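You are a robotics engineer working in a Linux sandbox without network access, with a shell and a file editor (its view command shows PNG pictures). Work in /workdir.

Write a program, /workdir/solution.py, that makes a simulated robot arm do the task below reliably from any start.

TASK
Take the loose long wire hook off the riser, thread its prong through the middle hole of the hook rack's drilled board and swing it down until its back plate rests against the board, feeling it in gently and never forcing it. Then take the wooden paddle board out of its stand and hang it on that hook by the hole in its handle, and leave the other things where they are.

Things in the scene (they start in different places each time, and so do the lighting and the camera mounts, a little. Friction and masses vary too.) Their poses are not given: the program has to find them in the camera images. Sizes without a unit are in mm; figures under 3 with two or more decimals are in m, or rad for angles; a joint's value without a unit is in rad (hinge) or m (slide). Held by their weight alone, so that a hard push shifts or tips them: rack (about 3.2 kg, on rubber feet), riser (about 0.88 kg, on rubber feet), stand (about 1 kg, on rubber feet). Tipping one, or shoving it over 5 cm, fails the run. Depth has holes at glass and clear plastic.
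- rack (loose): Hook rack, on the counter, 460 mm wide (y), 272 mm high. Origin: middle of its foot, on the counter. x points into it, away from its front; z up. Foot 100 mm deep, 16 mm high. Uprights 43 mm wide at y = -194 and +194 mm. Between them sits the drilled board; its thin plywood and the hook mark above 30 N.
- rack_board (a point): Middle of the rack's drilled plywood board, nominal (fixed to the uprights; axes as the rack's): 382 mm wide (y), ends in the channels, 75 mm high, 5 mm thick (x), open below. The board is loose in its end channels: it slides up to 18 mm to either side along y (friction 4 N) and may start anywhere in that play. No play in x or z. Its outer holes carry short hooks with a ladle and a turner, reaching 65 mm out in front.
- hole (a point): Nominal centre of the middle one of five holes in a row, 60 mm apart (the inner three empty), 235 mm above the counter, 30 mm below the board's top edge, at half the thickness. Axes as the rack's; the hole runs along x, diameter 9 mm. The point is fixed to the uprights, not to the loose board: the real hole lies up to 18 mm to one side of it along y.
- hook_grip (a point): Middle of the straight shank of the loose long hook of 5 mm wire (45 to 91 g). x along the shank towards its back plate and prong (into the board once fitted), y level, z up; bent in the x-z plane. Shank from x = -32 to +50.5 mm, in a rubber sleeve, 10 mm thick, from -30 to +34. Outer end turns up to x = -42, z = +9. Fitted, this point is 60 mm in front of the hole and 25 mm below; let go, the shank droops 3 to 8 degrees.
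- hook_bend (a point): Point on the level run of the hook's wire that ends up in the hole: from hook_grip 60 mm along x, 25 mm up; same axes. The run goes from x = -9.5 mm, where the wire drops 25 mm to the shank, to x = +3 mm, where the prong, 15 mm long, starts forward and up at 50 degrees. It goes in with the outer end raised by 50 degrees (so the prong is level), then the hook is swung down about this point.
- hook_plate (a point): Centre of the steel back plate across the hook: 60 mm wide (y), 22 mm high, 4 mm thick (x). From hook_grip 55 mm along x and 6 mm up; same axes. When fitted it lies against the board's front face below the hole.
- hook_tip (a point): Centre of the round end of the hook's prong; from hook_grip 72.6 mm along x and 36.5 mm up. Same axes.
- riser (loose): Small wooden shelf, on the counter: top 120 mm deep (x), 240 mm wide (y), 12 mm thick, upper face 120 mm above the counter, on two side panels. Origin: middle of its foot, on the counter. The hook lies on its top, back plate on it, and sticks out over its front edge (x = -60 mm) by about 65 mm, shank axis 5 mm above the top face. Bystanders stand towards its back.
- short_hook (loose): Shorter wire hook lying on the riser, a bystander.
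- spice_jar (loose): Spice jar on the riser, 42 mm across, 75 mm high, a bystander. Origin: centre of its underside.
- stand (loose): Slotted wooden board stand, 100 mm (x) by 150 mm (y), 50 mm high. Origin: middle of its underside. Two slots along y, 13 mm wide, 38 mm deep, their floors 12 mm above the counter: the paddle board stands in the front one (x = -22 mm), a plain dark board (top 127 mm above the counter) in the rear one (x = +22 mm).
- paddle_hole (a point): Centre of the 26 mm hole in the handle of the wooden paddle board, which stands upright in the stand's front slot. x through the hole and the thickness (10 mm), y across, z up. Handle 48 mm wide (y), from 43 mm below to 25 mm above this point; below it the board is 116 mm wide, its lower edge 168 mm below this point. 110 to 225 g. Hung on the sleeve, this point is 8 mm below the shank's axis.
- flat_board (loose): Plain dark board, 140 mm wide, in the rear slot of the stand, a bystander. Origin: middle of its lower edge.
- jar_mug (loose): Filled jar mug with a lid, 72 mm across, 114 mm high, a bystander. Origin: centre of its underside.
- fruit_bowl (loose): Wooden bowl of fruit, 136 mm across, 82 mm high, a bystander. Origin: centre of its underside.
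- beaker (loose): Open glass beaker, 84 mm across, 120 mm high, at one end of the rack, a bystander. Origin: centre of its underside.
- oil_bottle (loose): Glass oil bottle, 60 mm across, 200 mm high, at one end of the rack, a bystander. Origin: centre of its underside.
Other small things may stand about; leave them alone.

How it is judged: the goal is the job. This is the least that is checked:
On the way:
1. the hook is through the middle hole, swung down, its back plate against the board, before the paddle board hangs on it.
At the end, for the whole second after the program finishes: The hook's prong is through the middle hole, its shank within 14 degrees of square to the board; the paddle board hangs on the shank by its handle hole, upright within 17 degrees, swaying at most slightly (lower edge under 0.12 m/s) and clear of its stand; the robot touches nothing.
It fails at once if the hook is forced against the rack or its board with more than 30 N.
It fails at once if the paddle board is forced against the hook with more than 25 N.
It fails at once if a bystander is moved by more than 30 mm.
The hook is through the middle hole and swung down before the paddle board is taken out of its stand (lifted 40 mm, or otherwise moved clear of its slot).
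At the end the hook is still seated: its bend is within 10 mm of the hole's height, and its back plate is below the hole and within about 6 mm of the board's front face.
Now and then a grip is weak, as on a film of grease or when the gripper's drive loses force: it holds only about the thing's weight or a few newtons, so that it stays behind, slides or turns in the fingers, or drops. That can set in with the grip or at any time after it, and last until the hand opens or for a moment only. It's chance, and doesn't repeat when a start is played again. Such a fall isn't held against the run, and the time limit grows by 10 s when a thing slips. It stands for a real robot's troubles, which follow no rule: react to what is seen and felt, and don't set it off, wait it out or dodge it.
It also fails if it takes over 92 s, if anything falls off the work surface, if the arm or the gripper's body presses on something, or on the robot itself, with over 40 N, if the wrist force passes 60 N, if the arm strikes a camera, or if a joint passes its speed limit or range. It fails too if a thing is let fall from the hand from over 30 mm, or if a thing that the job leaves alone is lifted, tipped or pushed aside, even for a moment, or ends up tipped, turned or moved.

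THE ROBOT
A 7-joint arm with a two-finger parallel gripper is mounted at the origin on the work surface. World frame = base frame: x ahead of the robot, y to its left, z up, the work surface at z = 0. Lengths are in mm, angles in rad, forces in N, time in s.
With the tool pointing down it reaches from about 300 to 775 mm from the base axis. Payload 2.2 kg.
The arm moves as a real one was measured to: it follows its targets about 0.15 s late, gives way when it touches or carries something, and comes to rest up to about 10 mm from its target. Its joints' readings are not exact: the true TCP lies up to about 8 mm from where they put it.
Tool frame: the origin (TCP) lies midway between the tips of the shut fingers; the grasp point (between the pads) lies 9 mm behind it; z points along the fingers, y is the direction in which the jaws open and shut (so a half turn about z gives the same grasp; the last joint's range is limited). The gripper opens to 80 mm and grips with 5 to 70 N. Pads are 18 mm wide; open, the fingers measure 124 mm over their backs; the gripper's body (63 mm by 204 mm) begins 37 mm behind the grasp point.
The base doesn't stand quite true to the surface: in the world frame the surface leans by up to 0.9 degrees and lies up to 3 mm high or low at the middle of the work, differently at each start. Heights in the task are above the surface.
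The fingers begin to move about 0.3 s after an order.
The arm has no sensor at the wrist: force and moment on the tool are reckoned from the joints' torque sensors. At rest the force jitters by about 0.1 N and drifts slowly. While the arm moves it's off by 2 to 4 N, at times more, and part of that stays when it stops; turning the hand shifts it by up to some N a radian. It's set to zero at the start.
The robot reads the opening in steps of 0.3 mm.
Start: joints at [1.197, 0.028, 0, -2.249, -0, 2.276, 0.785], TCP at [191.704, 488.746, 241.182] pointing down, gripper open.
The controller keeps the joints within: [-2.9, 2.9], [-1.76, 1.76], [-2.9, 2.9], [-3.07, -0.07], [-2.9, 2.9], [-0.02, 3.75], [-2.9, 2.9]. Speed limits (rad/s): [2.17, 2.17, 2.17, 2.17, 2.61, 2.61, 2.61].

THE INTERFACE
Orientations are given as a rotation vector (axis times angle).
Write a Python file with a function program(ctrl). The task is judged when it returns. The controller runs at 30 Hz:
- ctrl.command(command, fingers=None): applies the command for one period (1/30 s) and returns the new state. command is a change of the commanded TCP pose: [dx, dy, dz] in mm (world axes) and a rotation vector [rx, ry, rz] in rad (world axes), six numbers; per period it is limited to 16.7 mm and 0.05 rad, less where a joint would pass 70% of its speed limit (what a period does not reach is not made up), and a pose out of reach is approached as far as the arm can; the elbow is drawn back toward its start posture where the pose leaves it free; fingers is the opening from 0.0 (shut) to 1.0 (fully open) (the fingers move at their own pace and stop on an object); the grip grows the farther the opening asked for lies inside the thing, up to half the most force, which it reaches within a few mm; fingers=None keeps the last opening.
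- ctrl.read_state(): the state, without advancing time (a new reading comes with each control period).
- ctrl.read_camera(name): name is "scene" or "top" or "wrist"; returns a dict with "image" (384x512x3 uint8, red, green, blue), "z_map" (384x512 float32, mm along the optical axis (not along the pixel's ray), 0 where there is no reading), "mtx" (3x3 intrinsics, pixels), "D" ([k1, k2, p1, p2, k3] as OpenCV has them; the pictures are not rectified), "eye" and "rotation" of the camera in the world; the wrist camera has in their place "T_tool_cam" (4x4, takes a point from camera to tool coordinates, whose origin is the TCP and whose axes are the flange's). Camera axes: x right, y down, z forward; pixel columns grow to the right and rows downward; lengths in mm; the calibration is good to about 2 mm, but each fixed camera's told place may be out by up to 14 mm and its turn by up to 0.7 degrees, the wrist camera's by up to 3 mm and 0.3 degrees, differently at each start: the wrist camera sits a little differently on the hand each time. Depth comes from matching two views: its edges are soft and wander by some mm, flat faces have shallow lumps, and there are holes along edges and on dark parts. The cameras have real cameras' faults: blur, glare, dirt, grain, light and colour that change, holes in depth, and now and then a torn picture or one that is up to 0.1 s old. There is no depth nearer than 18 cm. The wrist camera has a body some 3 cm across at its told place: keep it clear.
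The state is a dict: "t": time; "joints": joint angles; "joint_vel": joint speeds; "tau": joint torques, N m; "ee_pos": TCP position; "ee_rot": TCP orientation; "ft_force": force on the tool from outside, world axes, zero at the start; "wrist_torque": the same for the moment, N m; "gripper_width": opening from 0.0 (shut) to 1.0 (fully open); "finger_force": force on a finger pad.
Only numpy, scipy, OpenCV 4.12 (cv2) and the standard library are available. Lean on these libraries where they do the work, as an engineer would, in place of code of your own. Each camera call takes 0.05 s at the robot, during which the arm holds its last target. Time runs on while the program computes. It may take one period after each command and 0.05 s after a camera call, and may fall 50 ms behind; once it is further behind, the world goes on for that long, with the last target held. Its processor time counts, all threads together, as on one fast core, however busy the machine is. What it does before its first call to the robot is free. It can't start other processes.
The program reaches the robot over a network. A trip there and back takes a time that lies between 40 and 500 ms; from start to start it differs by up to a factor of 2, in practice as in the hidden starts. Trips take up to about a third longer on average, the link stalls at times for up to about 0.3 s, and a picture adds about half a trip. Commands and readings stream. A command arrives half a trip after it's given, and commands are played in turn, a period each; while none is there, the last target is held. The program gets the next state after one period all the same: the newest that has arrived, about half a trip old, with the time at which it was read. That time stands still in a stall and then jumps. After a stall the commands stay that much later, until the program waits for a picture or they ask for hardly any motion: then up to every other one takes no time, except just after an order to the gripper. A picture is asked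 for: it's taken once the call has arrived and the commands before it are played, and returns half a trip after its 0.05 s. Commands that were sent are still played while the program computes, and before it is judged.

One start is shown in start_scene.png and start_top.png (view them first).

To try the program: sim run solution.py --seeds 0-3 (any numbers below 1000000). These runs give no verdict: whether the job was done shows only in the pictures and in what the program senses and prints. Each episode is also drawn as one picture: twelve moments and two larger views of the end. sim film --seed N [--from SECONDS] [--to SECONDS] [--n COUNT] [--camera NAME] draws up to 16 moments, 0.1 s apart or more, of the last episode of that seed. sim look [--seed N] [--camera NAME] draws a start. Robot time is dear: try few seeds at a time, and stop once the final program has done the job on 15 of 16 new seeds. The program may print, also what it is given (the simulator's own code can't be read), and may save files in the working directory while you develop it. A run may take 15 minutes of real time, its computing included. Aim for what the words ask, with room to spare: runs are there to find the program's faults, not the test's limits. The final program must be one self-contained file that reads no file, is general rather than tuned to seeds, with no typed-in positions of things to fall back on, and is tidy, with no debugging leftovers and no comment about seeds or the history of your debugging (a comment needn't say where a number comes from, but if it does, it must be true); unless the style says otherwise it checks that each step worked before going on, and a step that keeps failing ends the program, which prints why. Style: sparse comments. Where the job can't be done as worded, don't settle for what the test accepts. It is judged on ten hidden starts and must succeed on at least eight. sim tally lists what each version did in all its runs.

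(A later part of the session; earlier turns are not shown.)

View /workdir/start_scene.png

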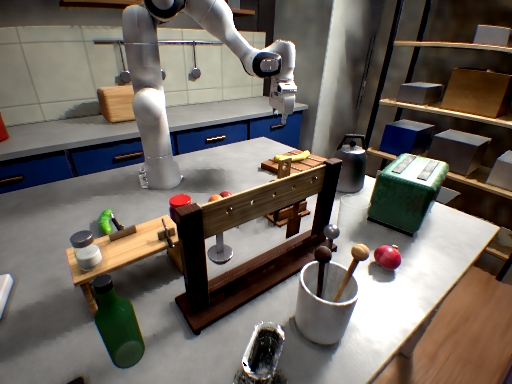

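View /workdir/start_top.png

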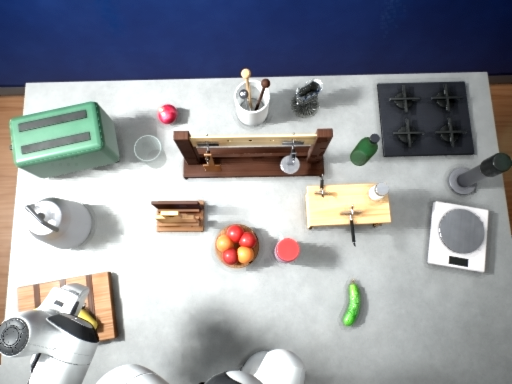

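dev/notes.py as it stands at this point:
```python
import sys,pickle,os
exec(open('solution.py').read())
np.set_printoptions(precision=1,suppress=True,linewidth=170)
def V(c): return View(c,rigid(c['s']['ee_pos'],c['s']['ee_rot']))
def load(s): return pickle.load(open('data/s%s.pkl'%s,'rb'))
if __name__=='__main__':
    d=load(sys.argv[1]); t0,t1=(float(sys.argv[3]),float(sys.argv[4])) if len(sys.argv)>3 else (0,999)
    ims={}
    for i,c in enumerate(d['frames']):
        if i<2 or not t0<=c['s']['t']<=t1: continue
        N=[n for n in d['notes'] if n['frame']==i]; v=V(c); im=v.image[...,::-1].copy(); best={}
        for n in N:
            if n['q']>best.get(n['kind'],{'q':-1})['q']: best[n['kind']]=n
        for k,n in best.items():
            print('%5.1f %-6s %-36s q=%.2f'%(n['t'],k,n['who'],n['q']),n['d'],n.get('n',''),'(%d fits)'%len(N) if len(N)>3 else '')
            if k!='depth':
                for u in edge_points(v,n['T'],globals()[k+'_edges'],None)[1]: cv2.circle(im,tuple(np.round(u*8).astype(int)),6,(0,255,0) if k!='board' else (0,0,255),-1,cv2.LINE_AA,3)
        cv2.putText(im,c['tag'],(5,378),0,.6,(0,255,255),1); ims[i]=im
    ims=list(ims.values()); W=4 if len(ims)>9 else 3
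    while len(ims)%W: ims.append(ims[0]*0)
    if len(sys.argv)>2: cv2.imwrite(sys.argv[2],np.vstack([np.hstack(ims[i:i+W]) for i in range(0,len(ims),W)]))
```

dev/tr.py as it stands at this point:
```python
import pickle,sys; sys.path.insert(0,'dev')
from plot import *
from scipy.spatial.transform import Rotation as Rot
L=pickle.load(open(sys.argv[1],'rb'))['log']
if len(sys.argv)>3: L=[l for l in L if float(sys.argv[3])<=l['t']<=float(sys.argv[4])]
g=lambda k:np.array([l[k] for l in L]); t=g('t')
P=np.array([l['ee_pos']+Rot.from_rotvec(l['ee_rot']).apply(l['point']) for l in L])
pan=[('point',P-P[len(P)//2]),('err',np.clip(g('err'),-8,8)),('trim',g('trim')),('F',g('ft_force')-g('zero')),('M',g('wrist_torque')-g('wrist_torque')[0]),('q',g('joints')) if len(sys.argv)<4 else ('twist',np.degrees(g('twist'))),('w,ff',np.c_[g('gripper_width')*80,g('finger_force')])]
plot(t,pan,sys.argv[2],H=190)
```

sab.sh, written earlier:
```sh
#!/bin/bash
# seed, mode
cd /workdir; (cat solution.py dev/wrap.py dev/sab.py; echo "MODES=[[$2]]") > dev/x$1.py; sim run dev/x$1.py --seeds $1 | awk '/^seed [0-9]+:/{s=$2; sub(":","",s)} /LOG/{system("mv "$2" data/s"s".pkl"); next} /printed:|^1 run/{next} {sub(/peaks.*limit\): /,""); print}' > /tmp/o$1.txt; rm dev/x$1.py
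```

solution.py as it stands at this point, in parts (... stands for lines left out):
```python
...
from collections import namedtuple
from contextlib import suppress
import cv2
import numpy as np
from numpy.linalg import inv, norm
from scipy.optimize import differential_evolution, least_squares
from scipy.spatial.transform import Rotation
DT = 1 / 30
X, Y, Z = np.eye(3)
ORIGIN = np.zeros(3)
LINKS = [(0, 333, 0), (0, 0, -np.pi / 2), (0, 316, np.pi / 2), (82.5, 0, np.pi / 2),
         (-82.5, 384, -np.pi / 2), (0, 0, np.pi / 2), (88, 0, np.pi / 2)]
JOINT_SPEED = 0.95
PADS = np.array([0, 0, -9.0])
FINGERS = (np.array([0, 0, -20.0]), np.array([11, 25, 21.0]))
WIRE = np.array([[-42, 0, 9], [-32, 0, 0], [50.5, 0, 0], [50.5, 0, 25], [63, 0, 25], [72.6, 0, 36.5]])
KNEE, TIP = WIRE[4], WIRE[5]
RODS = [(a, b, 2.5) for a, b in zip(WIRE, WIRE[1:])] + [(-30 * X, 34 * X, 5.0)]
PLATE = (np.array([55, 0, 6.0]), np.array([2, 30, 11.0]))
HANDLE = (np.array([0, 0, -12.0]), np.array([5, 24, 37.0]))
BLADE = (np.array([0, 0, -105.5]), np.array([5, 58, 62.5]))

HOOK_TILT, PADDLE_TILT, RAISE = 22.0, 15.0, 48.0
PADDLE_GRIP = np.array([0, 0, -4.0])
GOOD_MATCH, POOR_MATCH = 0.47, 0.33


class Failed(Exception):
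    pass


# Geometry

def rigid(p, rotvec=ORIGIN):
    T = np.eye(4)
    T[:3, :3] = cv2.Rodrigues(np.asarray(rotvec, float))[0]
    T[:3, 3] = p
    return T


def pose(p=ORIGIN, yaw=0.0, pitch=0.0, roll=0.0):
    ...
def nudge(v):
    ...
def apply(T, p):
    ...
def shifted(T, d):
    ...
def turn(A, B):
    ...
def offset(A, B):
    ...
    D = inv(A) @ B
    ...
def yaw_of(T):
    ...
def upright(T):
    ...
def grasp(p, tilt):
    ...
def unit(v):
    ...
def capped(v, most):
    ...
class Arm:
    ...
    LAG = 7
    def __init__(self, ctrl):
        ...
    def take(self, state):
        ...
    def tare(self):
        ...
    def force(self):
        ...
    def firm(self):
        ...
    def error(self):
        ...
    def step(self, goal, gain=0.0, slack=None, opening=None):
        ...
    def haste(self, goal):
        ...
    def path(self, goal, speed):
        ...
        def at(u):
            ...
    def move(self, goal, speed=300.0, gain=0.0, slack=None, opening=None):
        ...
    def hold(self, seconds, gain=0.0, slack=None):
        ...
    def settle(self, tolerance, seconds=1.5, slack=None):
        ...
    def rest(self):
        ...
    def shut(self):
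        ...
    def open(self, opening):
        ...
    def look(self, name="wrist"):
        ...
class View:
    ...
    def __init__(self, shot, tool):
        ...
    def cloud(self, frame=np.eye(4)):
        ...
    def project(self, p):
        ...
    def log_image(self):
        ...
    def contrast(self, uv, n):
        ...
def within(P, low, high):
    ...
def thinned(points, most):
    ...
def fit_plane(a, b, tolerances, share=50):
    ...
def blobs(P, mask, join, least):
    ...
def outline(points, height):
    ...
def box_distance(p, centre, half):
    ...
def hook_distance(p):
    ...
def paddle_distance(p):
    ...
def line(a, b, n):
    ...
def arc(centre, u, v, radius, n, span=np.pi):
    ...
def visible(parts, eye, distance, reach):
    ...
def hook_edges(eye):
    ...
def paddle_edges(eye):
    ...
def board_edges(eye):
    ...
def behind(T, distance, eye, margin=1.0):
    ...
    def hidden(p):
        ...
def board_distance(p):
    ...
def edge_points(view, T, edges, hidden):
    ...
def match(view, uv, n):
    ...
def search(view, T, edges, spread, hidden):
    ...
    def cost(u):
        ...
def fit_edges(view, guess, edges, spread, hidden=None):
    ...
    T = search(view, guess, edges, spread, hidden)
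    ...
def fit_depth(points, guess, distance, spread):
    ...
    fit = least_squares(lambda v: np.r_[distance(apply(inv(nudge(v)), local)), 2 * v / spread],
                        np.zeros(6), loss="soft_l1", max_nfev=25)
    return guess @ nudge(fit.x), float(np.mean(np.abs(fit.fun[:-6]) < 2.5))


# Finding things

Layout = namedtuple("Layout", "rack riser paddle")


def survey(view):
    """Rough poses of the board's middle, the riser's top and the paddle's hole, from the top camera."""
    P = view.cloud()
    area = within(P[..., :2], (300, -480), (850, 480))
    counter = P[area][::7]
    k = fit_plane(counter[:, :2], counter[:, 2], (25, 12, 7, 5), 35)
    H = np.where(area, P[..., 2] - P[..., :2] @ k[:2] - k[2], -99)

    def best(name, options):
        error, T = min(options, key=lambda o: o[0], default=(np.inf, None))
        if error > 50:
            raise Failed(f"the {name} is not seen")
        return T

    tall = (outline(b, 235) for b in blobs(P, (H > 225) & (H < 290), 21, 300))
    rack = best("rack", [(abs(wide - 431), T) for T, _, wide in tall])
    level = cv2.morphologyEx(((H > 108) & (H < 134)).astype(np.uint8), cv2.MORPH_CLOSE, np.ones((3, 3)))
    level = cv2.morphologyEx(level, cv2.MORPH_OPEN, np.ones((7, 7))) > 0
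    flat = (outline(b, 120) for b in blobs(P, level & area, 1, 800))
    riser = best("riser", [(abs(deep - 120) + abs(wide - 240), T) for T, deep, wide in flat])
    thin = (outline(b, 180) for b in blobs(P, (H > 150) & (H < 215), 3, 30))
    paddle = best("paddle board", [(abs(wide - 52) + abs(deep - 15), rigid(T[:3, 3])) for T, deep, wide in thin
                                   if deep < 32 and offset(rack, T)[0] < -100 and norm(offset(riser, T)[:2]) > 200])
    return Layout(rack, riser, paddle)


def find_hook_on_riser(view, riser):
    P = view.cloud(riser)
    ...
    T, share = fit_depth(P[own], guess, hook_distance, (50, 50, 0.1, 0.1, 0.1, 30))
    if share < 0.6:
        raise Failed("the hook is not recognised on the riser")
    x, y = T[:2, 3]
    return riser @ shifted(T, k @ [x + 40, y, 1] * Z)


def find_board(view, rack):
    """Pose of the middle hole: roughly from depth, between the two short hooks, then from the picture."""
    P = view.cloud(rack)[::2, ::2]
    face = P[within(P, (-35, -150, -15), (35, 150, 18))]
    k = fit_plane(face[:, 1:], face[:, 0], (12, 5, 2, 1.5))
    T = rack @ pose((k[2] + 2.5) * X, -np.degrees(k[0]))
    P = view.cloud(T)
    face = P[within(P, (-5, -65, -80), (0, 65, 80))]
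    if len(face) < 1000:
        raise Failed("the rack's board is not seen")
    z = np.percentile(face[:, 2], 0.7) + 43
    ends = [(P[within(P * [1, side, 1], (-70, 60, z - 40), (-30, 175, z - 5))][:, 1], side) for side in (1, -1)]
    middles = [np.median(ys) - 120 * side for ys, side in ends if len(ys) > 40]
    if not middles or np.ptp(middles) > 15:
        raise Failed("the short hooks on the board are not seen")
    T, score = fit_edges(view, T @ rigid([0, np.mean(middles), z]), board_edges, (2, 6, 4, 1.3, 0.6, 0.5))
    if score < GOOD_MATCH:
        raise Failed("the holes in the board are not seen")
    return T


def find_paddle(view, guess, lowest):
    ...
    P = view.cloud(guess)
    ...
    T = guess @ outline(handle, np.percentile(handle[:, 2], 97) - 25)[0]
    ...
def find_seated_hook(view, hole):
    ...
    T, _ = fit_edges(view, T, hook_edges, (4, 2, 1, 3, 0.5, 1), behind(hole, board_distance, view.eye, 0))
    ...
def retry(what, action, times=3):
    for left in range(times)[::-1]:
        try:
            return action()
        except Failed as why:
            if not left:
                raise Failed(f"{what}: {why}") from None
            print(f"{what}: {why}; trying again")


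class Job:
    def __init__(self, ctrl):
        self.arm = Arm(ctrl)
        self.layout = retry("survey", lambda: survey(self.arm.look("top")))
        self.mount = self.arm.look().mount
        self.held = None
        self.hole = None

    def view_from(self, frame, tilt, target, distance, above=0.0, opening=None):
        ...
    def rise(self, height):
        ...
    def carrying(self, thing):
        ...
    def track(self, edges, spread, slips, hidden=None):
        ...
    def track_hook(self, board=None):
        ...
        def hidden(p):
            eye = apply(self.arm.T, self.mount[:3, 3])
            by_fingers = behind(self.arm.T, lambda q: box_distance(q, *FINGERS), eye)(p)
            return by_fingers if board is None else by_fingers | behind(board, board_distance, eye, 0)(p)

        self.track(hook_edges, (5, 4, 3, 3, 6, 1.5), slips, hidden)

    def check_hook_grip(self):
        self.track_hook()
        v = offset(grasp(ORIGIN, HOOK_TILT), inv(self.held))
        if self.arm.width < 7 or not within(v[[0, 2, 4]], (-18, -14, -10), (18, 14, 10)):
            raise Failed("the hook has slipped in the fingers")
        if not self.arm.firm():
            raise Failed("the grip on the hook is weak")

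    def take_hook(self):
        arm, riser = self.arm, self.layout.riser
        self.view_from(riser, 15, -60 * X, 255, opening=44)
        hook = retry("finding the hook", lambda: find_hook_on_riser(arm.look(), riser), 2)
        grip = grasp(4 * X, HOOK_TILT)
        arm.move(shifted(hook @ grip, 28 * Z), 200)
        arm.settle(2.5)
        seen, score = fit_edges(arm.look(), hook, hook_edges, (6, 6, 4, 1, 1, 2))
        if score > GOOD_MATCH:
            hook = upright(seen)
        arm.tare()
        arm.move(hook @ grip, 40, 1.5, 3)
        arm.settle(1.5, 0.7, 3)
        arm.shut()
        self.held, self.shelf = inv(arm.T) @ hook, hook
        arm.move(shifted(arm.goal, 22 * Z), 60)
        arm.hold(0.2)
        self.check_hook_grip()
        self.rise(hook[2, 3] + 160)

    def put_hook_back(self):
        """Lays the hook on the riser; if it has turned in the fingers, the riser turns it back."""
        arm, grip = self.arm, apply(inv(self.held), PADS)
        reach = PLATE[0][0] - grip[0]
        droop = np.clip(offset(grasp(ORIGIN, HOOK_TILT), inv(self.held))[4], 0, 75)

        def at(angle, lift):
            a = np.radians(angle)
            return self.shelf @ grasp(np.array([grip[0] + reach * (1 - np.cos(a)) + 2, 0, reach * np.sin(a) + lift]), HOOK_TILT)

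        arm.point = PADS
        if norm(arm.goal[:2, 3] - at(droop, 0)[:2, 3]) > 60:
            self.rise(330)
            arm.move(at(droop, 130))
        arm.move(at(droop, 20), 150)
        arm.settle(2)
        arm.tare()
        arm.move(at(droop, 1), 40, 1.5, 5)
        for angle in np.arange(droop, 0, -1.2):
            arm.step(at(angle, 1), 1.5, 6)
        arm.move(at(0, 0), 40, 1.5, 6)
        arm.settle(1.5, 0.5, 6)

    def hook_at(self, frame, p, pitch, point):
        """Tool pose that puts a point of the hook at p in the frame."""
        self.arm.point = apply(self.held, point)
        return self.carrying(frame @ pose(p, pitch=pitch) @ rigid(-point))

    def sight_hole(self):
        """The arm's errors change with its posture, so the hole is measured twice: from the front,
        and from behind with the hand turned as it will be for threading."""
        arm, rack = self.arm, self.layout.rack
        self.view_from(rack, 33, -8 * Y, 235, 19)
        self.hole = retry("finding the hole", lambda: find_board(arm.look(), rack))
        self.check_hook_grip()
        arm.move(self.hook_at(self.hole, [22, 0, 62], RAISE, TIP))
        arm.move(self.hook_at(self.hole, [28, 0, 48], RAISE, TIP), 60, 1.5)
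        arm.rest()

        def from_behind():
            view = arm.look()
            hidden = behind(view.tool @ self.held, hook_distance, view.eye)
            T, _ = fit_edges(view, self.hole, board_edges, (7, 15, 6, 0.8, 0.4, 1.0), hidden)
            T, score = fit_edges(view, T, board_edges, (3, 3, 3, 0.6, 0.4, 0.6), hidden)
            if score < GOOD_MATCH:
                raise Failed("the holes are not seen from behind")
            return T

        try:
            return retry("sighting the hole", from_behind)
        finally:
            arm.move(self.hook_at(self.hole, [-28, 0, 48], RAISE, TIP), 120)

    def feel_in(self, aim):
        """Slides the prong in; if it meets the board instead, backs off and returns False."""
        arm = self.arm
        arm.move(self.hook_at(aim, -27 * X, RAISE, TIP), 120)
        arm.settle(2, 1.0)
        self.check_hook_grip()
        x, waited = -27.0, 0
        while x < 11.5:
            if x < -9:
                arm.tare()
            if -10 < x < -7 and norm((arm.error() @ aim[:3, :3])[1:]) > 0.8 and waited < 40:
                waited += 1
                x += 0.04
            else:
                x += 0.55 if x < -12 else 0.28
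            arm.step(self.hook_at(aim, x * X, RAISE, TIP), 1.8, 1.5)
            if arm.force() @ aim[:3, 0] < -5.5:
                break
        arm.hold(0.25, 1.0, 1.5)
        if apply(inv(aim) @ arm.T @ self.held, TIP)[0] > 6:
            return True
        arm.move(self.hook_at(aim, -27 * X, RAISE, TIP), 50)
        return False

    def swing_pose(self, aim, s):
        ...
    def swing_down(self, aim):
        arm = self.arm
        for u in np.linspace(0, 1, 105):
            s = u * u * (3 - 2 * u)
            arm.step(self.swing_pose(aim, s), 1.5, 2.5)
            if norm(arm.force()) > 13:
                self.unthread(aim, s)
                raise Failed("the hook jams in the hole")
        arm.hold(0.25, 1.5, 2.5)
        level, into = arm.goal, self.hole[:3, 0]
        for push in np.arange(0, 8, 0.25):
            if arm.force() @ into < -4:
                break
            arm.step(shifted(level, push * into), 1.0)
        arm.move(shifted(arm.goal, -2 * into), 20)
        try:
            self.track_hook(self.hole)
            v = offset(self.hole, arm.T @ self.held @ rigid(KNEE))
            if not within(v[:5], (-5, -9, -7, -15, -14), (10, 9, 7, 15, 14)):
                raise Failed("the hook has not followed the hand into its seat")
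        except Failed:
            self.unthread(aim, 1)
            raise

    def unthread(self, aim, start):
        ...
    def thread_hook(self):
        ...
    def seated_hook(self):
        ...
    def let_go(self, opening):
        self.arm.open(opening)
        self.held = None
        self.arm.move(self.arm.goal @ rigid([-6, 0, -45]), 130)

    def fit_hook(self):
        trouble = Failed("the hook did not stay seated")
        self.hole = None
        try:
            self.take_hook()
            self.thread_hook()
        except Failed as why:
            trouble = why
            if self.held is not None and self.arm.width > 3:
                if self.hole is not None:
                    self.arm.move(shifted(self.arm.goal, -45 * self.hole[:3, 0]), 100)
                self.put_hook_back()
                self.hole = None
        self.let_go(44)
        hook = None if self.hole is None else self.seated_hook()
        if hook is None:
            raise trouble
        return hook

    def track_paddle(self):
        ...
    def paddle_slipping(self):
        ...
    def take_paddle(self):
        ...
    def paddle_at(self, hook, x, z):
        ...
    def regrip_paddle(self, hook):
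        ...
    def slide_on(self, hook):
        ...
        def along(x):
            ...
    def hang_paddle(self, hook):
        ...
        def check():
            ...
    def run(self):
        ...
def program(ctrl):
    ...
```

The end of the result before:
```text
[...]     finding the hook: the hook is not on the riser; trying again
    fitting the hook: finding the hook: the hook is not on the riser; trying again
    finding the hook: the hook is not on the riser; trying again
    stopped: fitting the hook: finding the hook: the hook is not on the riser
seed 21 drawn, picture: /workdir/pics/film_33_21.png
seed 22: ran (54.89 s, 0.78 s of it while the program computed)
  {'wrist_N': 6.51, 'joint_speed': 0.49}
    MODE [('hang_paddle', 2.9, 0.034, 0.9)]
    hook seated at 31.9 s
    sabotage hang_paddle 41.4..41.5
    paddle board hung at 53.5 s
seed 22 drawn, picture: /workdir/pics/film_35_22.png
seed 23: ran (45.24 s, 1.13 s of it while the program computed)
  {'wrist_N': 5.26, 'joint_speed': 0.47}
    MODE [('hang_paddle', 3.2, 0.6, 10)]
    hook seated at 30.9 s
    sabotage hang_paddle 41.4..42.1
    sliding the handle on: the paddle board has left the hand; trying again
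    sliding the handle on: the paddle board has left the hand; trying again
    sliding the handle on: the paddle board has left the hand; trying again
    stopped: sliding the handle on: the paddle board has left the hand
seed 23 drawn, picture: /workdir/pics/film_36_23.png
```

```bash
cd /workdir; python3 -c "
import cv2,numpy as np,glob
cv2.imwrite('/tmp/a.png',np.vstack([cv2.imread(glob.glob('pics/film_3*_%d.png'%s)[0])[675:] for s in (20,21,23)]))"
```

View /tmp/a.png

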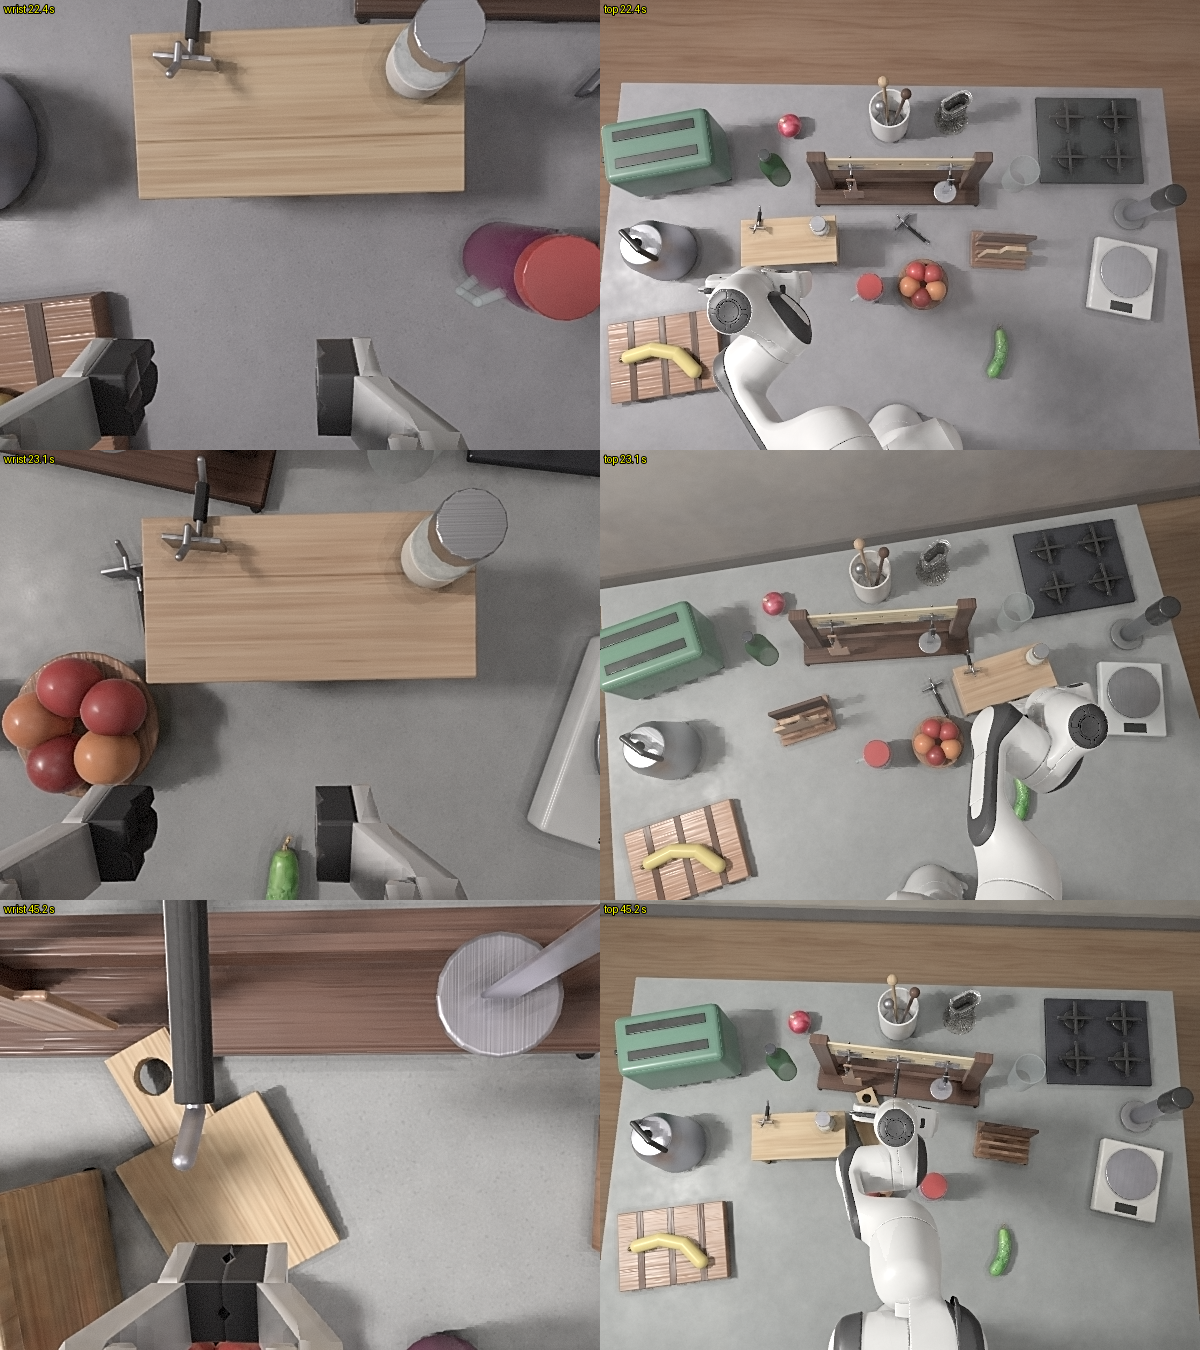

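```bash
cd /workdir; dev/sab.sh 20 "('sight_hole',0.2,30,0.65)" & dev/sab.sh 21 "('feel_in',3.2,30,0.65)" & dev/sab.sh 22 "('hang_paddle',3.0,30,0.1)" & dev/sab.sh 23 "('swing_down',1.2,30,0.7),('take_paddle',0.0,30,0.2)" & wait; cat /tmp/o2[0-3].txt; python3 - <<'E'
import pickle
for s in (20,21,22,23):
    L=pickle.load(open('data/s%d.pkl'%s,'rb'))['log']; print(s,[(round(l['t'],1),round(l['finger_force'],1),round(80*l['gripper_width'],1)) for l in L[::20] if 0.05<l['finger_force']<30])
E
```

```text
seed 20: ran (27.74 s, 1.38 s of it while the program computed)
  {'wrist_N': 3.1, 'joint_speed': 0.4}
    MODE [('sight_hole', 0.2, 30, 0.65)]
    sabotage sight_hole 10.3..18.9
    fitting the hook: it is not seen in the hand; trying again
    finding the hook: the hook is not on the riser; trying again
    fitting the hook: finding the hook: the hook is not on the riser; trying again
    finding the hook: the hook is not on the riser; trying again
    fitting the hook: finding the hook: the hook is not on the riser; trying again
    finding the hook: the hook is not on the riser; trying again
    stopped: fitting the hook: finding the hook: the hook is not on the riser
seed 20 drawn, picture: /workdir/pics/film_37_20.png
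seed 21: ran (51.76 s, 1.24 s of it while the program computed)
  {'wrist_N': 5.91, 'joint_speed': 0.62}
    MODE [('feel_in', 3.2, 30, 0.65)]
    sabotage feel_in 20.2..27.9
    hook seated at 30.3 s
    paddle board hung at 50.4 s
seed 21 drawn, picture: /workdir/pics/film_40_21.png
seed 22: ran (61.2 s, 1.65 s of it while the program computed)
  {'wrist_N': 5.57, 'joint_speed': 0.48}
    MODE [('hang_paddle', 3.0, 30, 0.1)]
    hook seated at 31.5 s
    the paddle board slips; taking it anew
    sabotage hang_paddle 41.5..45.3
    paddle board hung at 59.8 s
seed 22 drawn, picture: /workdir/pics/film_38_22.png
seed 23: ran (64.98 s, 2.1 s of it while the program computed)
  {'wrist_N': 4.39, 'joint_speed': 0.47}
    MODE [('swing_down', 1.2, 30, 0.7), ('take_paddle', 0.0, 30, 0.2)]
    sabotage swing_down 24.4..28.7
    hook seated at 31.6 s
    sabotage take_paddle 38.7..41.2
    taking the paddle board: the paddle board slides in the fingers; trying again
    paddle board hung at 63.6 s
seed 23 drawn, picture: /workdir/pics/film_39_23.png
20 []
21 [(21.2, 6.2, 9.5), (21.9, 6.2, 9.5), (22.6, 6.2, 9.5), (23.2, 6.2, 9.5), (23.9, 6.2, 9.5), (24.6, 6.1, 9.5), (25.2, 6.1, 9.5), (25.9, 6.2, 9.5), (26.6, 6.2, 9.5), (27.2, 6.2, 9.5), (28.0, 6.4, 9.5), (36.8, 9.7, 47.7)]
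22 [(38.5, 0.7, 49.4), (42.6, 11.3, 47.7), (43.6, 11.3, 47.7), (44.2, 11.2, 47.7), (44.9, 11.6, 47.7)]
23 [(25.0, 0.2, 9.9), (25.7, 0.2, 9.9), (26.4, 0.2, 9.9), (27.0, 0.3, 9.9), (27.7, 0.4, 9.9), (28.4, 0.1, 9.9), (40.7, 9.7, 47.7), (41.4, 9.1, 47.7)]
```

```bash
cd /workdir; python3 dev/notes.py 20 /tmp/a.png 8 24; python3 dev/notes.py 22 /tmp/b.png 40 62;  python3 dev/tr.py data/s20.pkl /tmp/c.png 8 22; sim film --seed 22 --from 43 --to 51 --n 12 --camera scene
```

View /tmp/a.png

View /tmp/b.png

View /tmp/c.png

```text
  9.3 hook   track_hook<check_hook_grip           q=0.62 [-0.3  1.8 -1.  -0.6 -0.  -0.5]  
 12.1 board  find_board<sight_hole                q=0.69 [ 0.1  1.  -0.8 -0.9 -0.1  0.2]  
 12.3 hook   track_hook<check_hook_grip           q=0.23 [ 2.9  0.5  0.6 -0.5 -2.5  0.3]  
 12.5 hook   track_hook<check_hook_grip           q=0.25 [-0.4  0.6  1.7  0.7 -5.7  0.6]  (14 fits)
 43.3 paddle track_paddle<slide_on                q=0.53 [ 0.1 -0.1  1.7 -0.2 -0.9  0.2]  
 45.3 paddle track_paddle<regrip_paddle           q=0.50 [ 0.4  0.1  0.2 -0.1  1.7  0.6]  
 49.3 paddle track_paddle<regrip_paddle           q=0.52 [-1.9 -0.7 -0.1 -0.2 -0.6  0. ]  
 51.1 hook   slide_on<hang_paddle                 q=0.69 [ 0.1  3.9 -0.   0.  -0.   0.1]  
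 55.4 paddle track_paddle<slide_on                q=0.47 [ 0.   0.1 -0.   0.1  0.   0.1]  
 55.6 paddle track_paddle<slide_on                q=0.45 [-0.   0.1 -0.   0.2  0.1 -0. ]  (9 fits)
 58.8 paddle check<hang_paddle                    q=0.58 [-4.7 -0.4 -1.3 -0.8 -0.5 -0.5]  
picture: /workdir/pics/part_0_22.png
```

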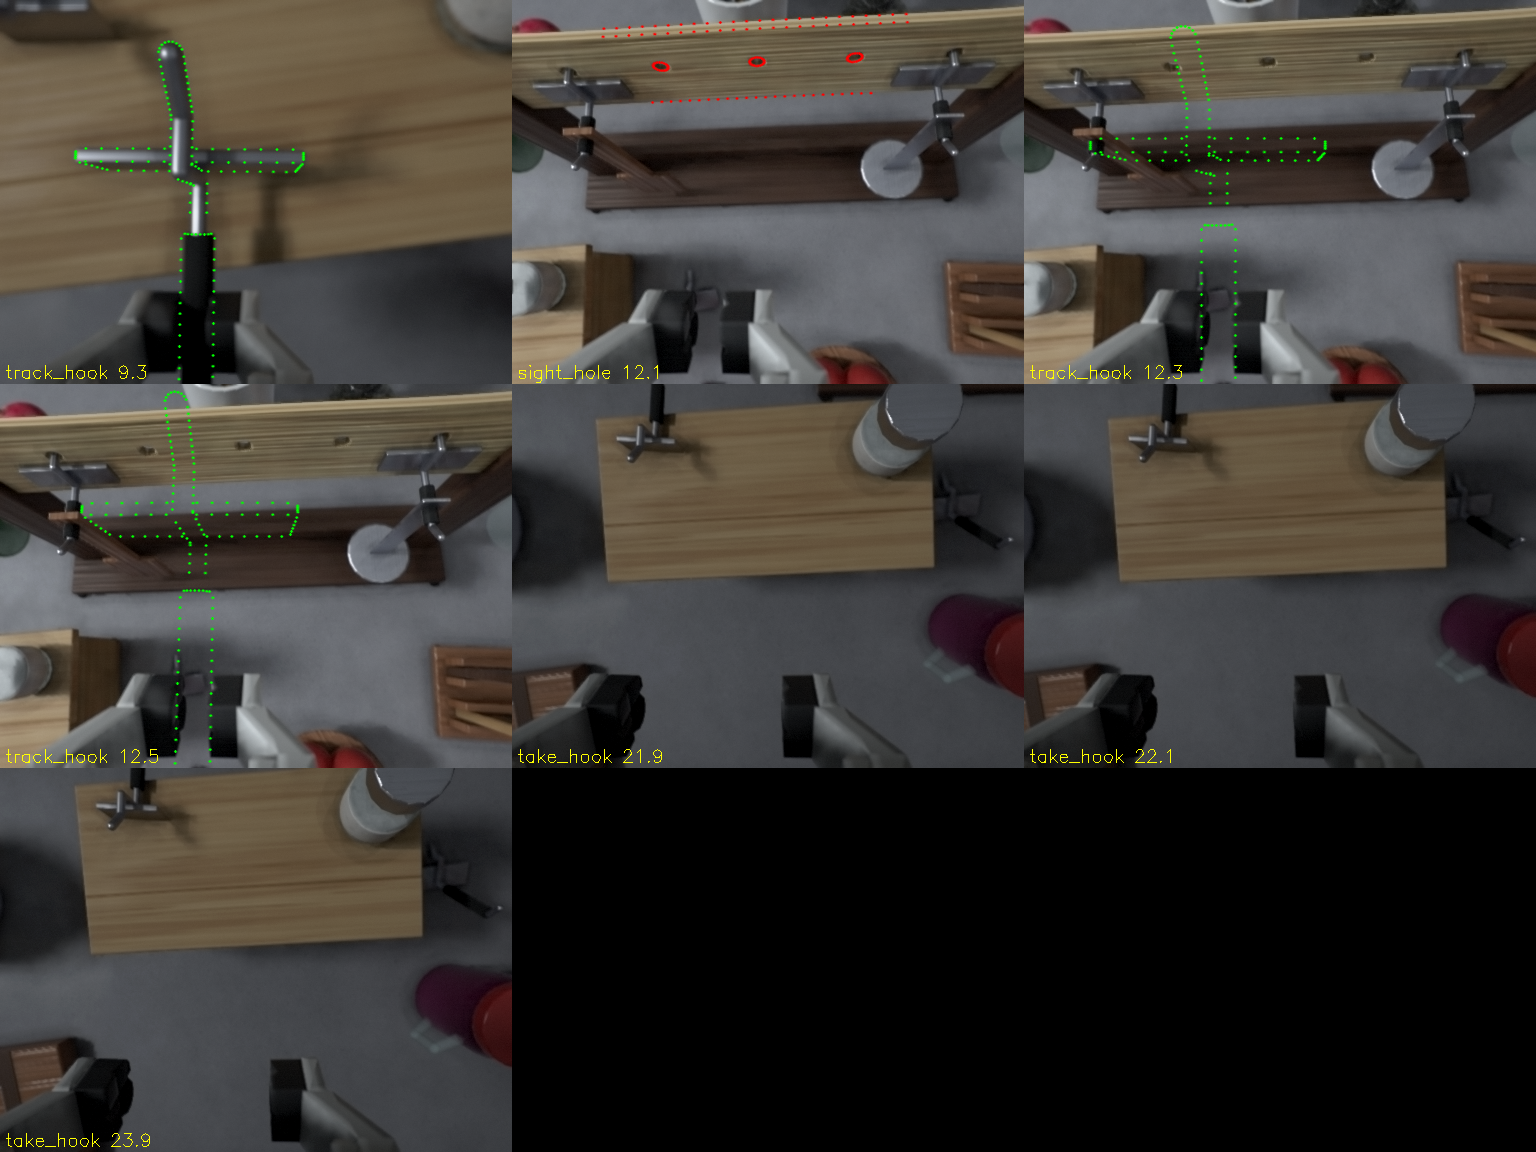

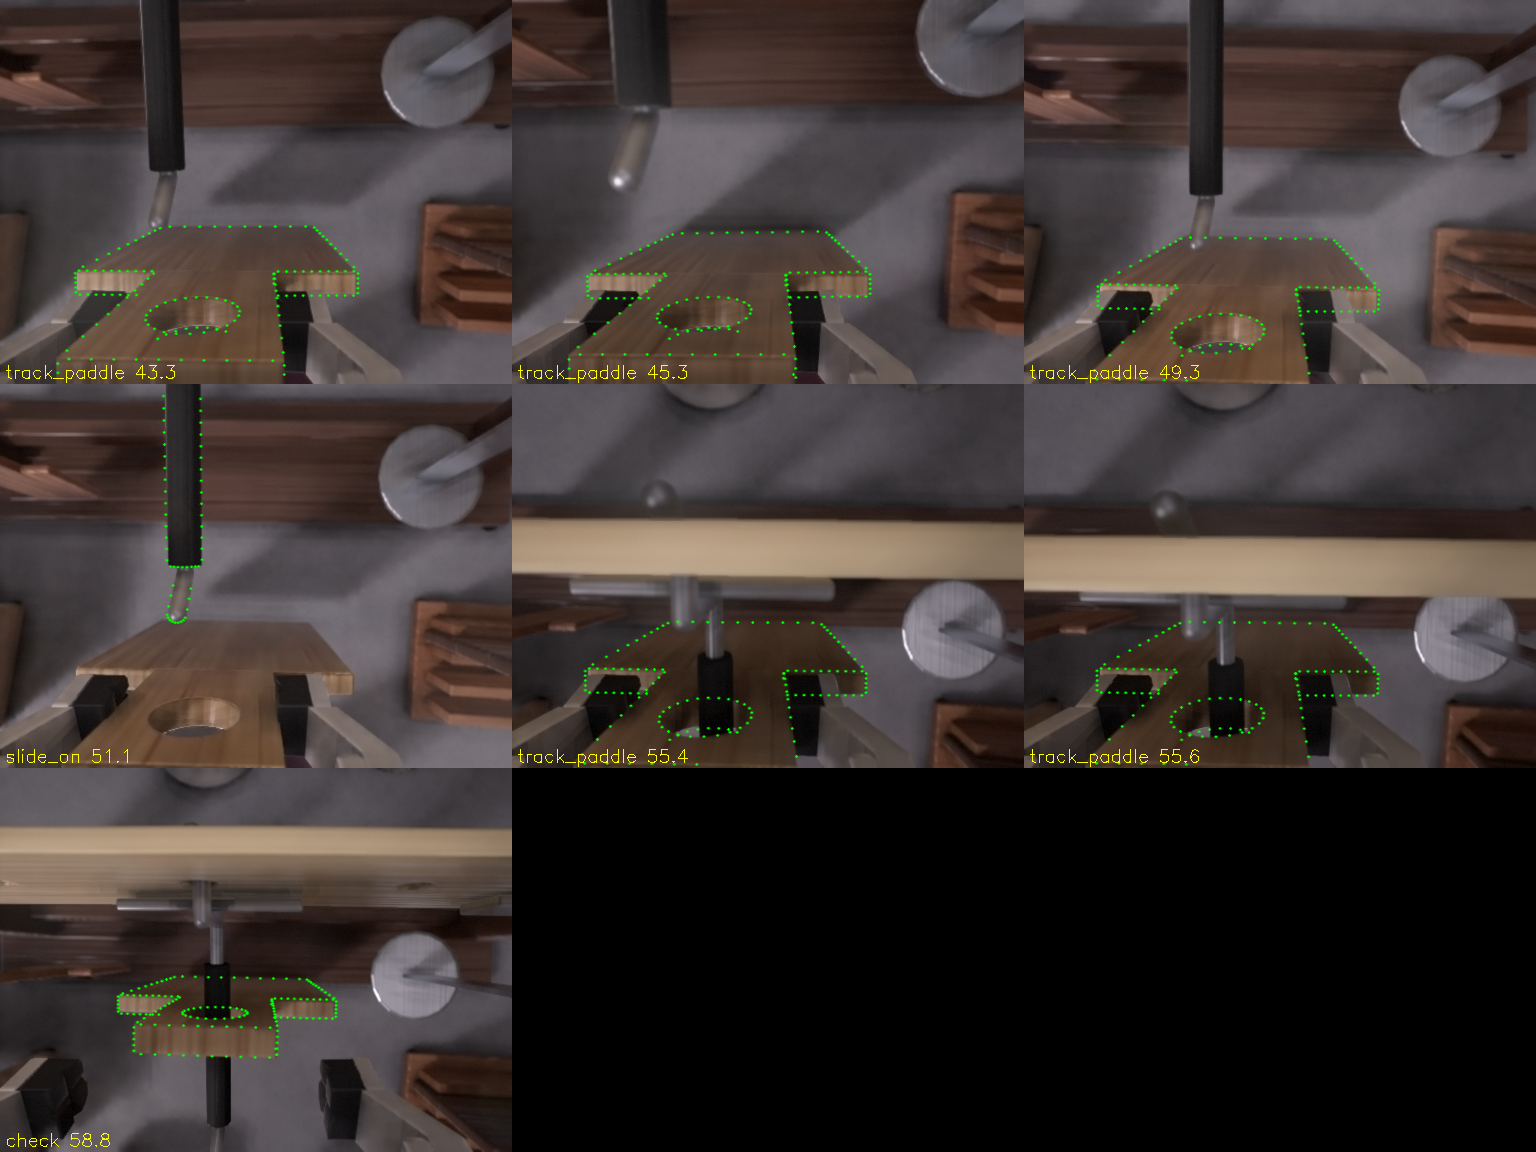

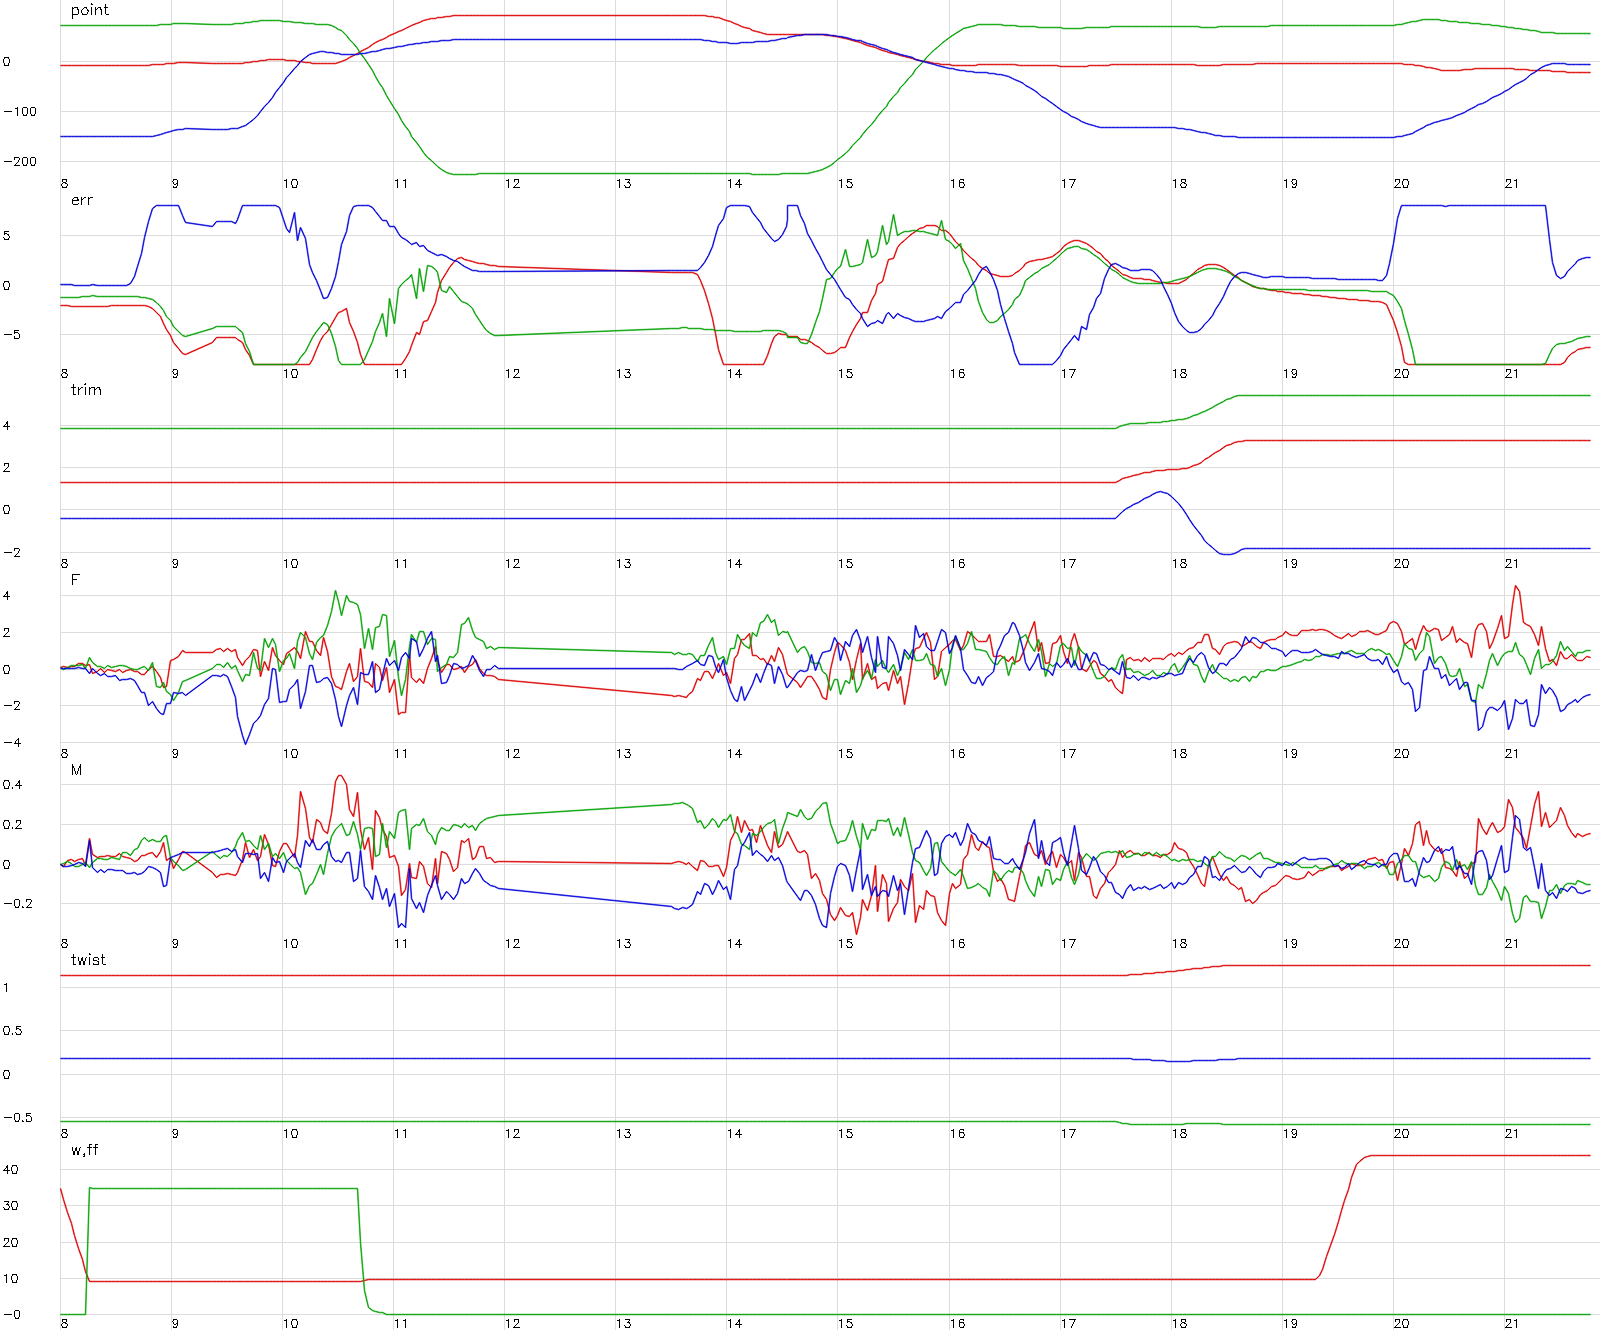

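```bash
cd /workdir; python3 - <<'E'
s=open('solution.py').read()
s=s.replace("""
WIRE = ""","""HAND = [((-12, -38), (12, 38), 14), ((-32, -102), (32, 102), 46),
        ((-60, -60), (60, 60), 110), ((30, -5), (90, 40), 75)]  # footprint corners, height above the fingertips

WIRE = """,1)
s=s.replace('Layout = namedtuple("Layout", "rack riser paddle")','Layout = namedtuple("Layout", "rack riser paddle tall_points")')
s=s.replace("return Layout(rack, riser, paddle)","return Layout(rack, riser, paddle, P[H > 140])")
s=s.replace('''def find_board(view''','''def find_fallen_hook(view, surface):
    """The hook, if it lies upright and by itself on the level surface; else None."""
    P = view.cloud(surface)
    level = P[within(P, (-200, -250, -20), (200, 250, 20))][::7]
    k = fit_plane(level[:, :2], level[:, 2], (10, 4, 2))
    P[..., 2] -= P[..., :2] @ k[:2] + k[2]
    fits = [(None, 0.7)]
    for blob in blobs(P, within(P, (-250, -330, 3.5), (250, 330, 45)), 5, 300):
        box, deep, wide = outline(blob, 5)
        if 35 < deep < 85 and 100 < wide < 135:
            guesses = (box @ pose(yaw=yaw) @ rigid(-15 * X) for yaw in (60, 90, 120, -60, -90, -120))
            fits += [fit_depth(blob, guess, hook_distance, (80, 80, 0.1, 0.1, 0.1, 80)) for guess in guesses]
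    T = max(fits, key=lambda fit: fit[1])[0]
    return None if T is None else surface @ shifted(T, k @ [*T[:2, 3], 1] * Z)


def room_for_hand(tool, points, margin=10):
    """Whether the hand, pointing down, can come straight down to this pose."""
    p = apply(inv(tool), points)
    return all((within(p[:, :2], np.subtract(low, margin), np.add(high, margin)) & (-p[:, 2] > height - 4)).sum() < 8
               for low, high, height in HAND)


def find_board(view''')
a=s.index("    def check_hook_grip"); b=s.index("    def hook_at")
s=s[:a]+'''    def check_hook_grip(self):
        self.track_hook()
        v = offset(self.as_gripped, self.held)
        if self.arm.width < 7 or not within(v[[0, 2, 4]], (-12, -10, -9), (12, 10, 9)):
            raise Failed("the hook has slipped in the fingers")
        if not self.arm.firm():
            raise Failed("the grip on the hook is weak")

    def grip_hook(self, hook, grip):
        """Takes the lying hook and lifts it a little; returns where it lay."""
        arm = self.arm
        arm.move(shifted(hook @ grip, 28 * Z), 200)
        arm.settle(2.5)
        seen, score = fit_edges(arm.look(), hook, hook_edges, (7, 7, 4, 1, 1, 2))
        if score > GOOD_MATCH:
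            hook = upright(seen)
        arm.tare()
        arm.move(hook @ grip, 40, 1.5, 3)
        arm.settle(1.5, 0.7, 3)
        arm.shut()
        self.held = self.as_gripped = inv(arm.T) @ hook
        arm.move(shifted(arm.goal, 22 * Z), 60)
        arm.hold(0.2)
        return hook

    def take_hook(self):
        arm, riser = self.arm, self.layout.riser
        self.view_from(riser, 15, -60 * X, 255, opening=44)
        try:
            hook = retry("finding the hook", lambda: find_hook_on_riser(arm.look(), riser), 2)
        except Failed:
            if self.shelf is None:
                raise
            self.fetch_fallen_hook()
            self.view_from(riser, 15, -60 * X, 255)
            hook = find_hook_on_riser(arm.look(), riser)
        self.shelf = self.grip_hook(hook, grasp(4 * X, HOOK_TILT))
        self.check_hook_grip()
        self.rise(hook[2, 3] + 160)

    def fetch_fallen_hook(self):
        """Brings the hook back from the counter to the riser's edge."""
        arm, riser, rack = self.arm, self.layout.riser, self.layout.rack
        counter = rigid([riser[0, 3], (riser[1, 3] + 2 * rack[1, 3]) / 3, 0])
        self.rise(300)
        self.view_from(counter, 15, ORIGIN, 400, opening=30)
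        view = arm.look()
        hook = find_fallen_hook(view, counter)
        if hook is None:
            raise GivenUp("the hook has fallen and does not lie upright in the open")
        points = np.vstack([view.cloud()[::2, ::2].reshape(-1, 3), self.layout.tall_points])
        grips = [grasp(np.array([x, 0, 5.0]), 0) for x in (10, 20, 0, -10, -20)]
        grip = next((g for g in grips if room_for_hand(hook @ g, points)), None)
        if grip is None or abs(yaw_of(hook)) > 110:
            raise GivenUp("the hook has fallen where the hand cannot get at it")
        arm.move(shifted(hook @ grip, 290 * Z))
        arm.settle(3)
        self.grip_hook(hook, grip)
        arm.move(shifted(hook @ grip, 290 * Z), 200)
        self.track_hook()
        self.put_hook_back()
        self.let_go(44)

    def put_hook_back(self):
        """Lays the hook on the riser; if it has turned in the fingers, the riser turns it back."""
        arm = self.arm
        reach = PLATE[0][0] - apply(inv(self.held), PADS)[0]
        slid = PLATE[0][0] - apply(inv(self.as_gripped), PADS)[0] - reach
        droop = np.clip(offset(self.as_gripped, self.held)[4], 0, 75)

        def at(angle, lift):
            a = np.radians(angle)
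            return self.shelf @ rigid([slid + reach * (1 - np.cos(a)) + 2, 0, reach * np.sin(a) + lift]) @ inv(self.as_gripped)

        arm.point = PADS
        if norm(arm.goal[:2, 3] - at(droop, 0)[:2, 3]) > 60:
            self.rise(310)
            arm.move(at(droop, 150))
        arm.move(at(droop, 15), 200)
        arm.settle(2.5, 1.0)
        arm.tare()
        arm.move(at(droop, 1), 40, 1.5, 5)
        for angle in np.arange(droop, 0, -1.2):
            arm.step(at(angle, 1), 1.5, 6)
        arm.move(at(0, 0), 40, 1.5, 6)
        arm.settle(1.5, 0.5, 6)

'''+s[b:]
s=s.replace('''class Failed(Exception):
    pass
''','''class Failed(Exception):
    """A step went wrong and may be tried again."""


class GivenUp(Exception):
    """Something went wrong that trying again cannot mend."""
''')
s=s.replace("""    except Failed as why:
        print(f"stopped""","""    except (Failed, GivenUp) as why:
        print(f"stopped""")
s=s.replace("""        self.held = None
        self.hole = None
""","""        self.held = self.as_gripped = self.shelf = self.hole = None
""",1)
s=s.replace("-28:6:0.9","-28:2:0.9")
s=s.replace("""        arm = self.arm
        self.track_paddle()
        if self.paddle_slipping():""","""        arm = self.arm
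        if arm.width < 42:
            raise GivenUp("the paddle board has fallen from the hand")
        self.track_paddle()
        if self.paddle_slipping():""")
s=s.replace("""        self.let_go(44)
        hook = None if""","""        if self.held is not None:
            self.let_go(44)
        hook = None if""")
open('solution.py','w').write(s)
E
dev/sab.sh 20 "('sight_hole',0.4,0.1,1.2)" & dev/sab.sh 21 "('sight_hole',0.6,0.5,14)" & dev/sab.sh 24 "('sight_hole',0.2,30,0.42)" & dev/sab.sh 25 "('feel_in',0.3,30,0.45)" & wait; cat /tmp/o2[0145].txt;  python3 - <<'E'
import pickle
for s in (24,25):
    L=pickle.load(open('data/s%d.pkl'%s,'rb'))['log']; print(s,[(round(l['t'],1),round(l['finger_force'],1),round(80*l['gripper_width'],1)) for l in L[::20] if 0.05<l['finger_force']<30])
E
```

```text
seed 20: ran (20.47 s, 0.66 s of it while the program computed)
  {'wrist_N': 3.1, 'joint_speed': 0.4}
    MODE [('sight_hole', 0.4, 0.1, 1.2)]
    sabotage sight_hole 10.5..10.7
    fitting the hook: the hook has left the hand; trying again
    finding the hook: the hook is not on the riser; trying again
    stopped: the hook has fallen where the hand cannot get at it
seed 20 drawn, picture: /workdir/pics/film_44_20.png
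seed 21: ran (21.9 s, 1.13 s of it while the program computed)
  {'wrist_N': 3.14, 'joint_speed': 0.63}
    MODE [('sight_hole', 0.6, 0.5, 14)]
    sabotage sight_hole 11.5..12.0
    fitting the hook: the hook has left the hand; trying again
    finding the hook: the hook is not on the riser; trying again
    stopped: the hook has fallen and does not lie upright in the open
seed 21 drawn, picture: /workdir/pics/film_41_21.png
seed 24: ran (70.63 s, 1.18 s of it while the program computed)
  {'wrist_N': 4.98, 'joint_speed': 0.69}
    MODE [('sight_hole', 0.2, 30, 0.42)]
    finding the hole: the holes in the board are not seen; trying again
    finding the hole: the holes in the board are not seen; trying again
    sabotage sight_hole 11.7..18.4
    fitting the hook: finding the hole: the holes in the board are not seen; trying again
    hook seated at 47.9 s
    paddle board hung at 69.3 s
seed 24 drawn, picture: /workdir/pics/film_43_24.png
seed 25: ran (94.72 s, 1.92 s of it while the program computed)
  {'wrist_N': 10.63, 'joint_speed': 0.69}
    MODE [('feel_in', 0.3, 30, 0.45)]
    fitting the hook: the hook has slipped in the fingers; trying again
    sabotage feel_in 31.4..39.6
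    fitting the hook: the grip on the hook is weak; trying again
    hook seated at 71.8 s
    paddle board hung at 93.4 s
seed 25 drawn, picture: /workdir/pics/film_42_25.png
24 [(9.3, 0.1, 30.7), (12.1, 8.4, 9.5), (12.8, 4.3, 9.9), (14.1, 4.3, 9.9), (14.8, 4.3, 9.9), (15.4, 4.3, 9.9), (16.1, 4.3, 9.9), (16.7, 4.3, 9.9), (17.4, 4.3, 9.9), (18.1, 4.3, 9.9), (18.8, 0.5, 11.9)]
25 [(9.2, 3.6, 9.9), (11.1, 3.6, 9.9), (11.8, 3.6, 9.9), (32.4, 3.9, 9.9), (33.2, 3.9, 9.9), (33.9, 3.9, 9.9), (34.5, 3.9, 9.9), (35.2, 3.9, 9.9), (35.9, 3.9, 9.9), (36.5, 3.9, 9.9), (37.2, 3.9, 9.9), (37.9, 3.9, 9.9), (38.5, 3.9, 9.9), (39.2, 3.6, 9.9), (39.9, 3.6, 9.9), (49.1, 1.3, 10.2)]
```

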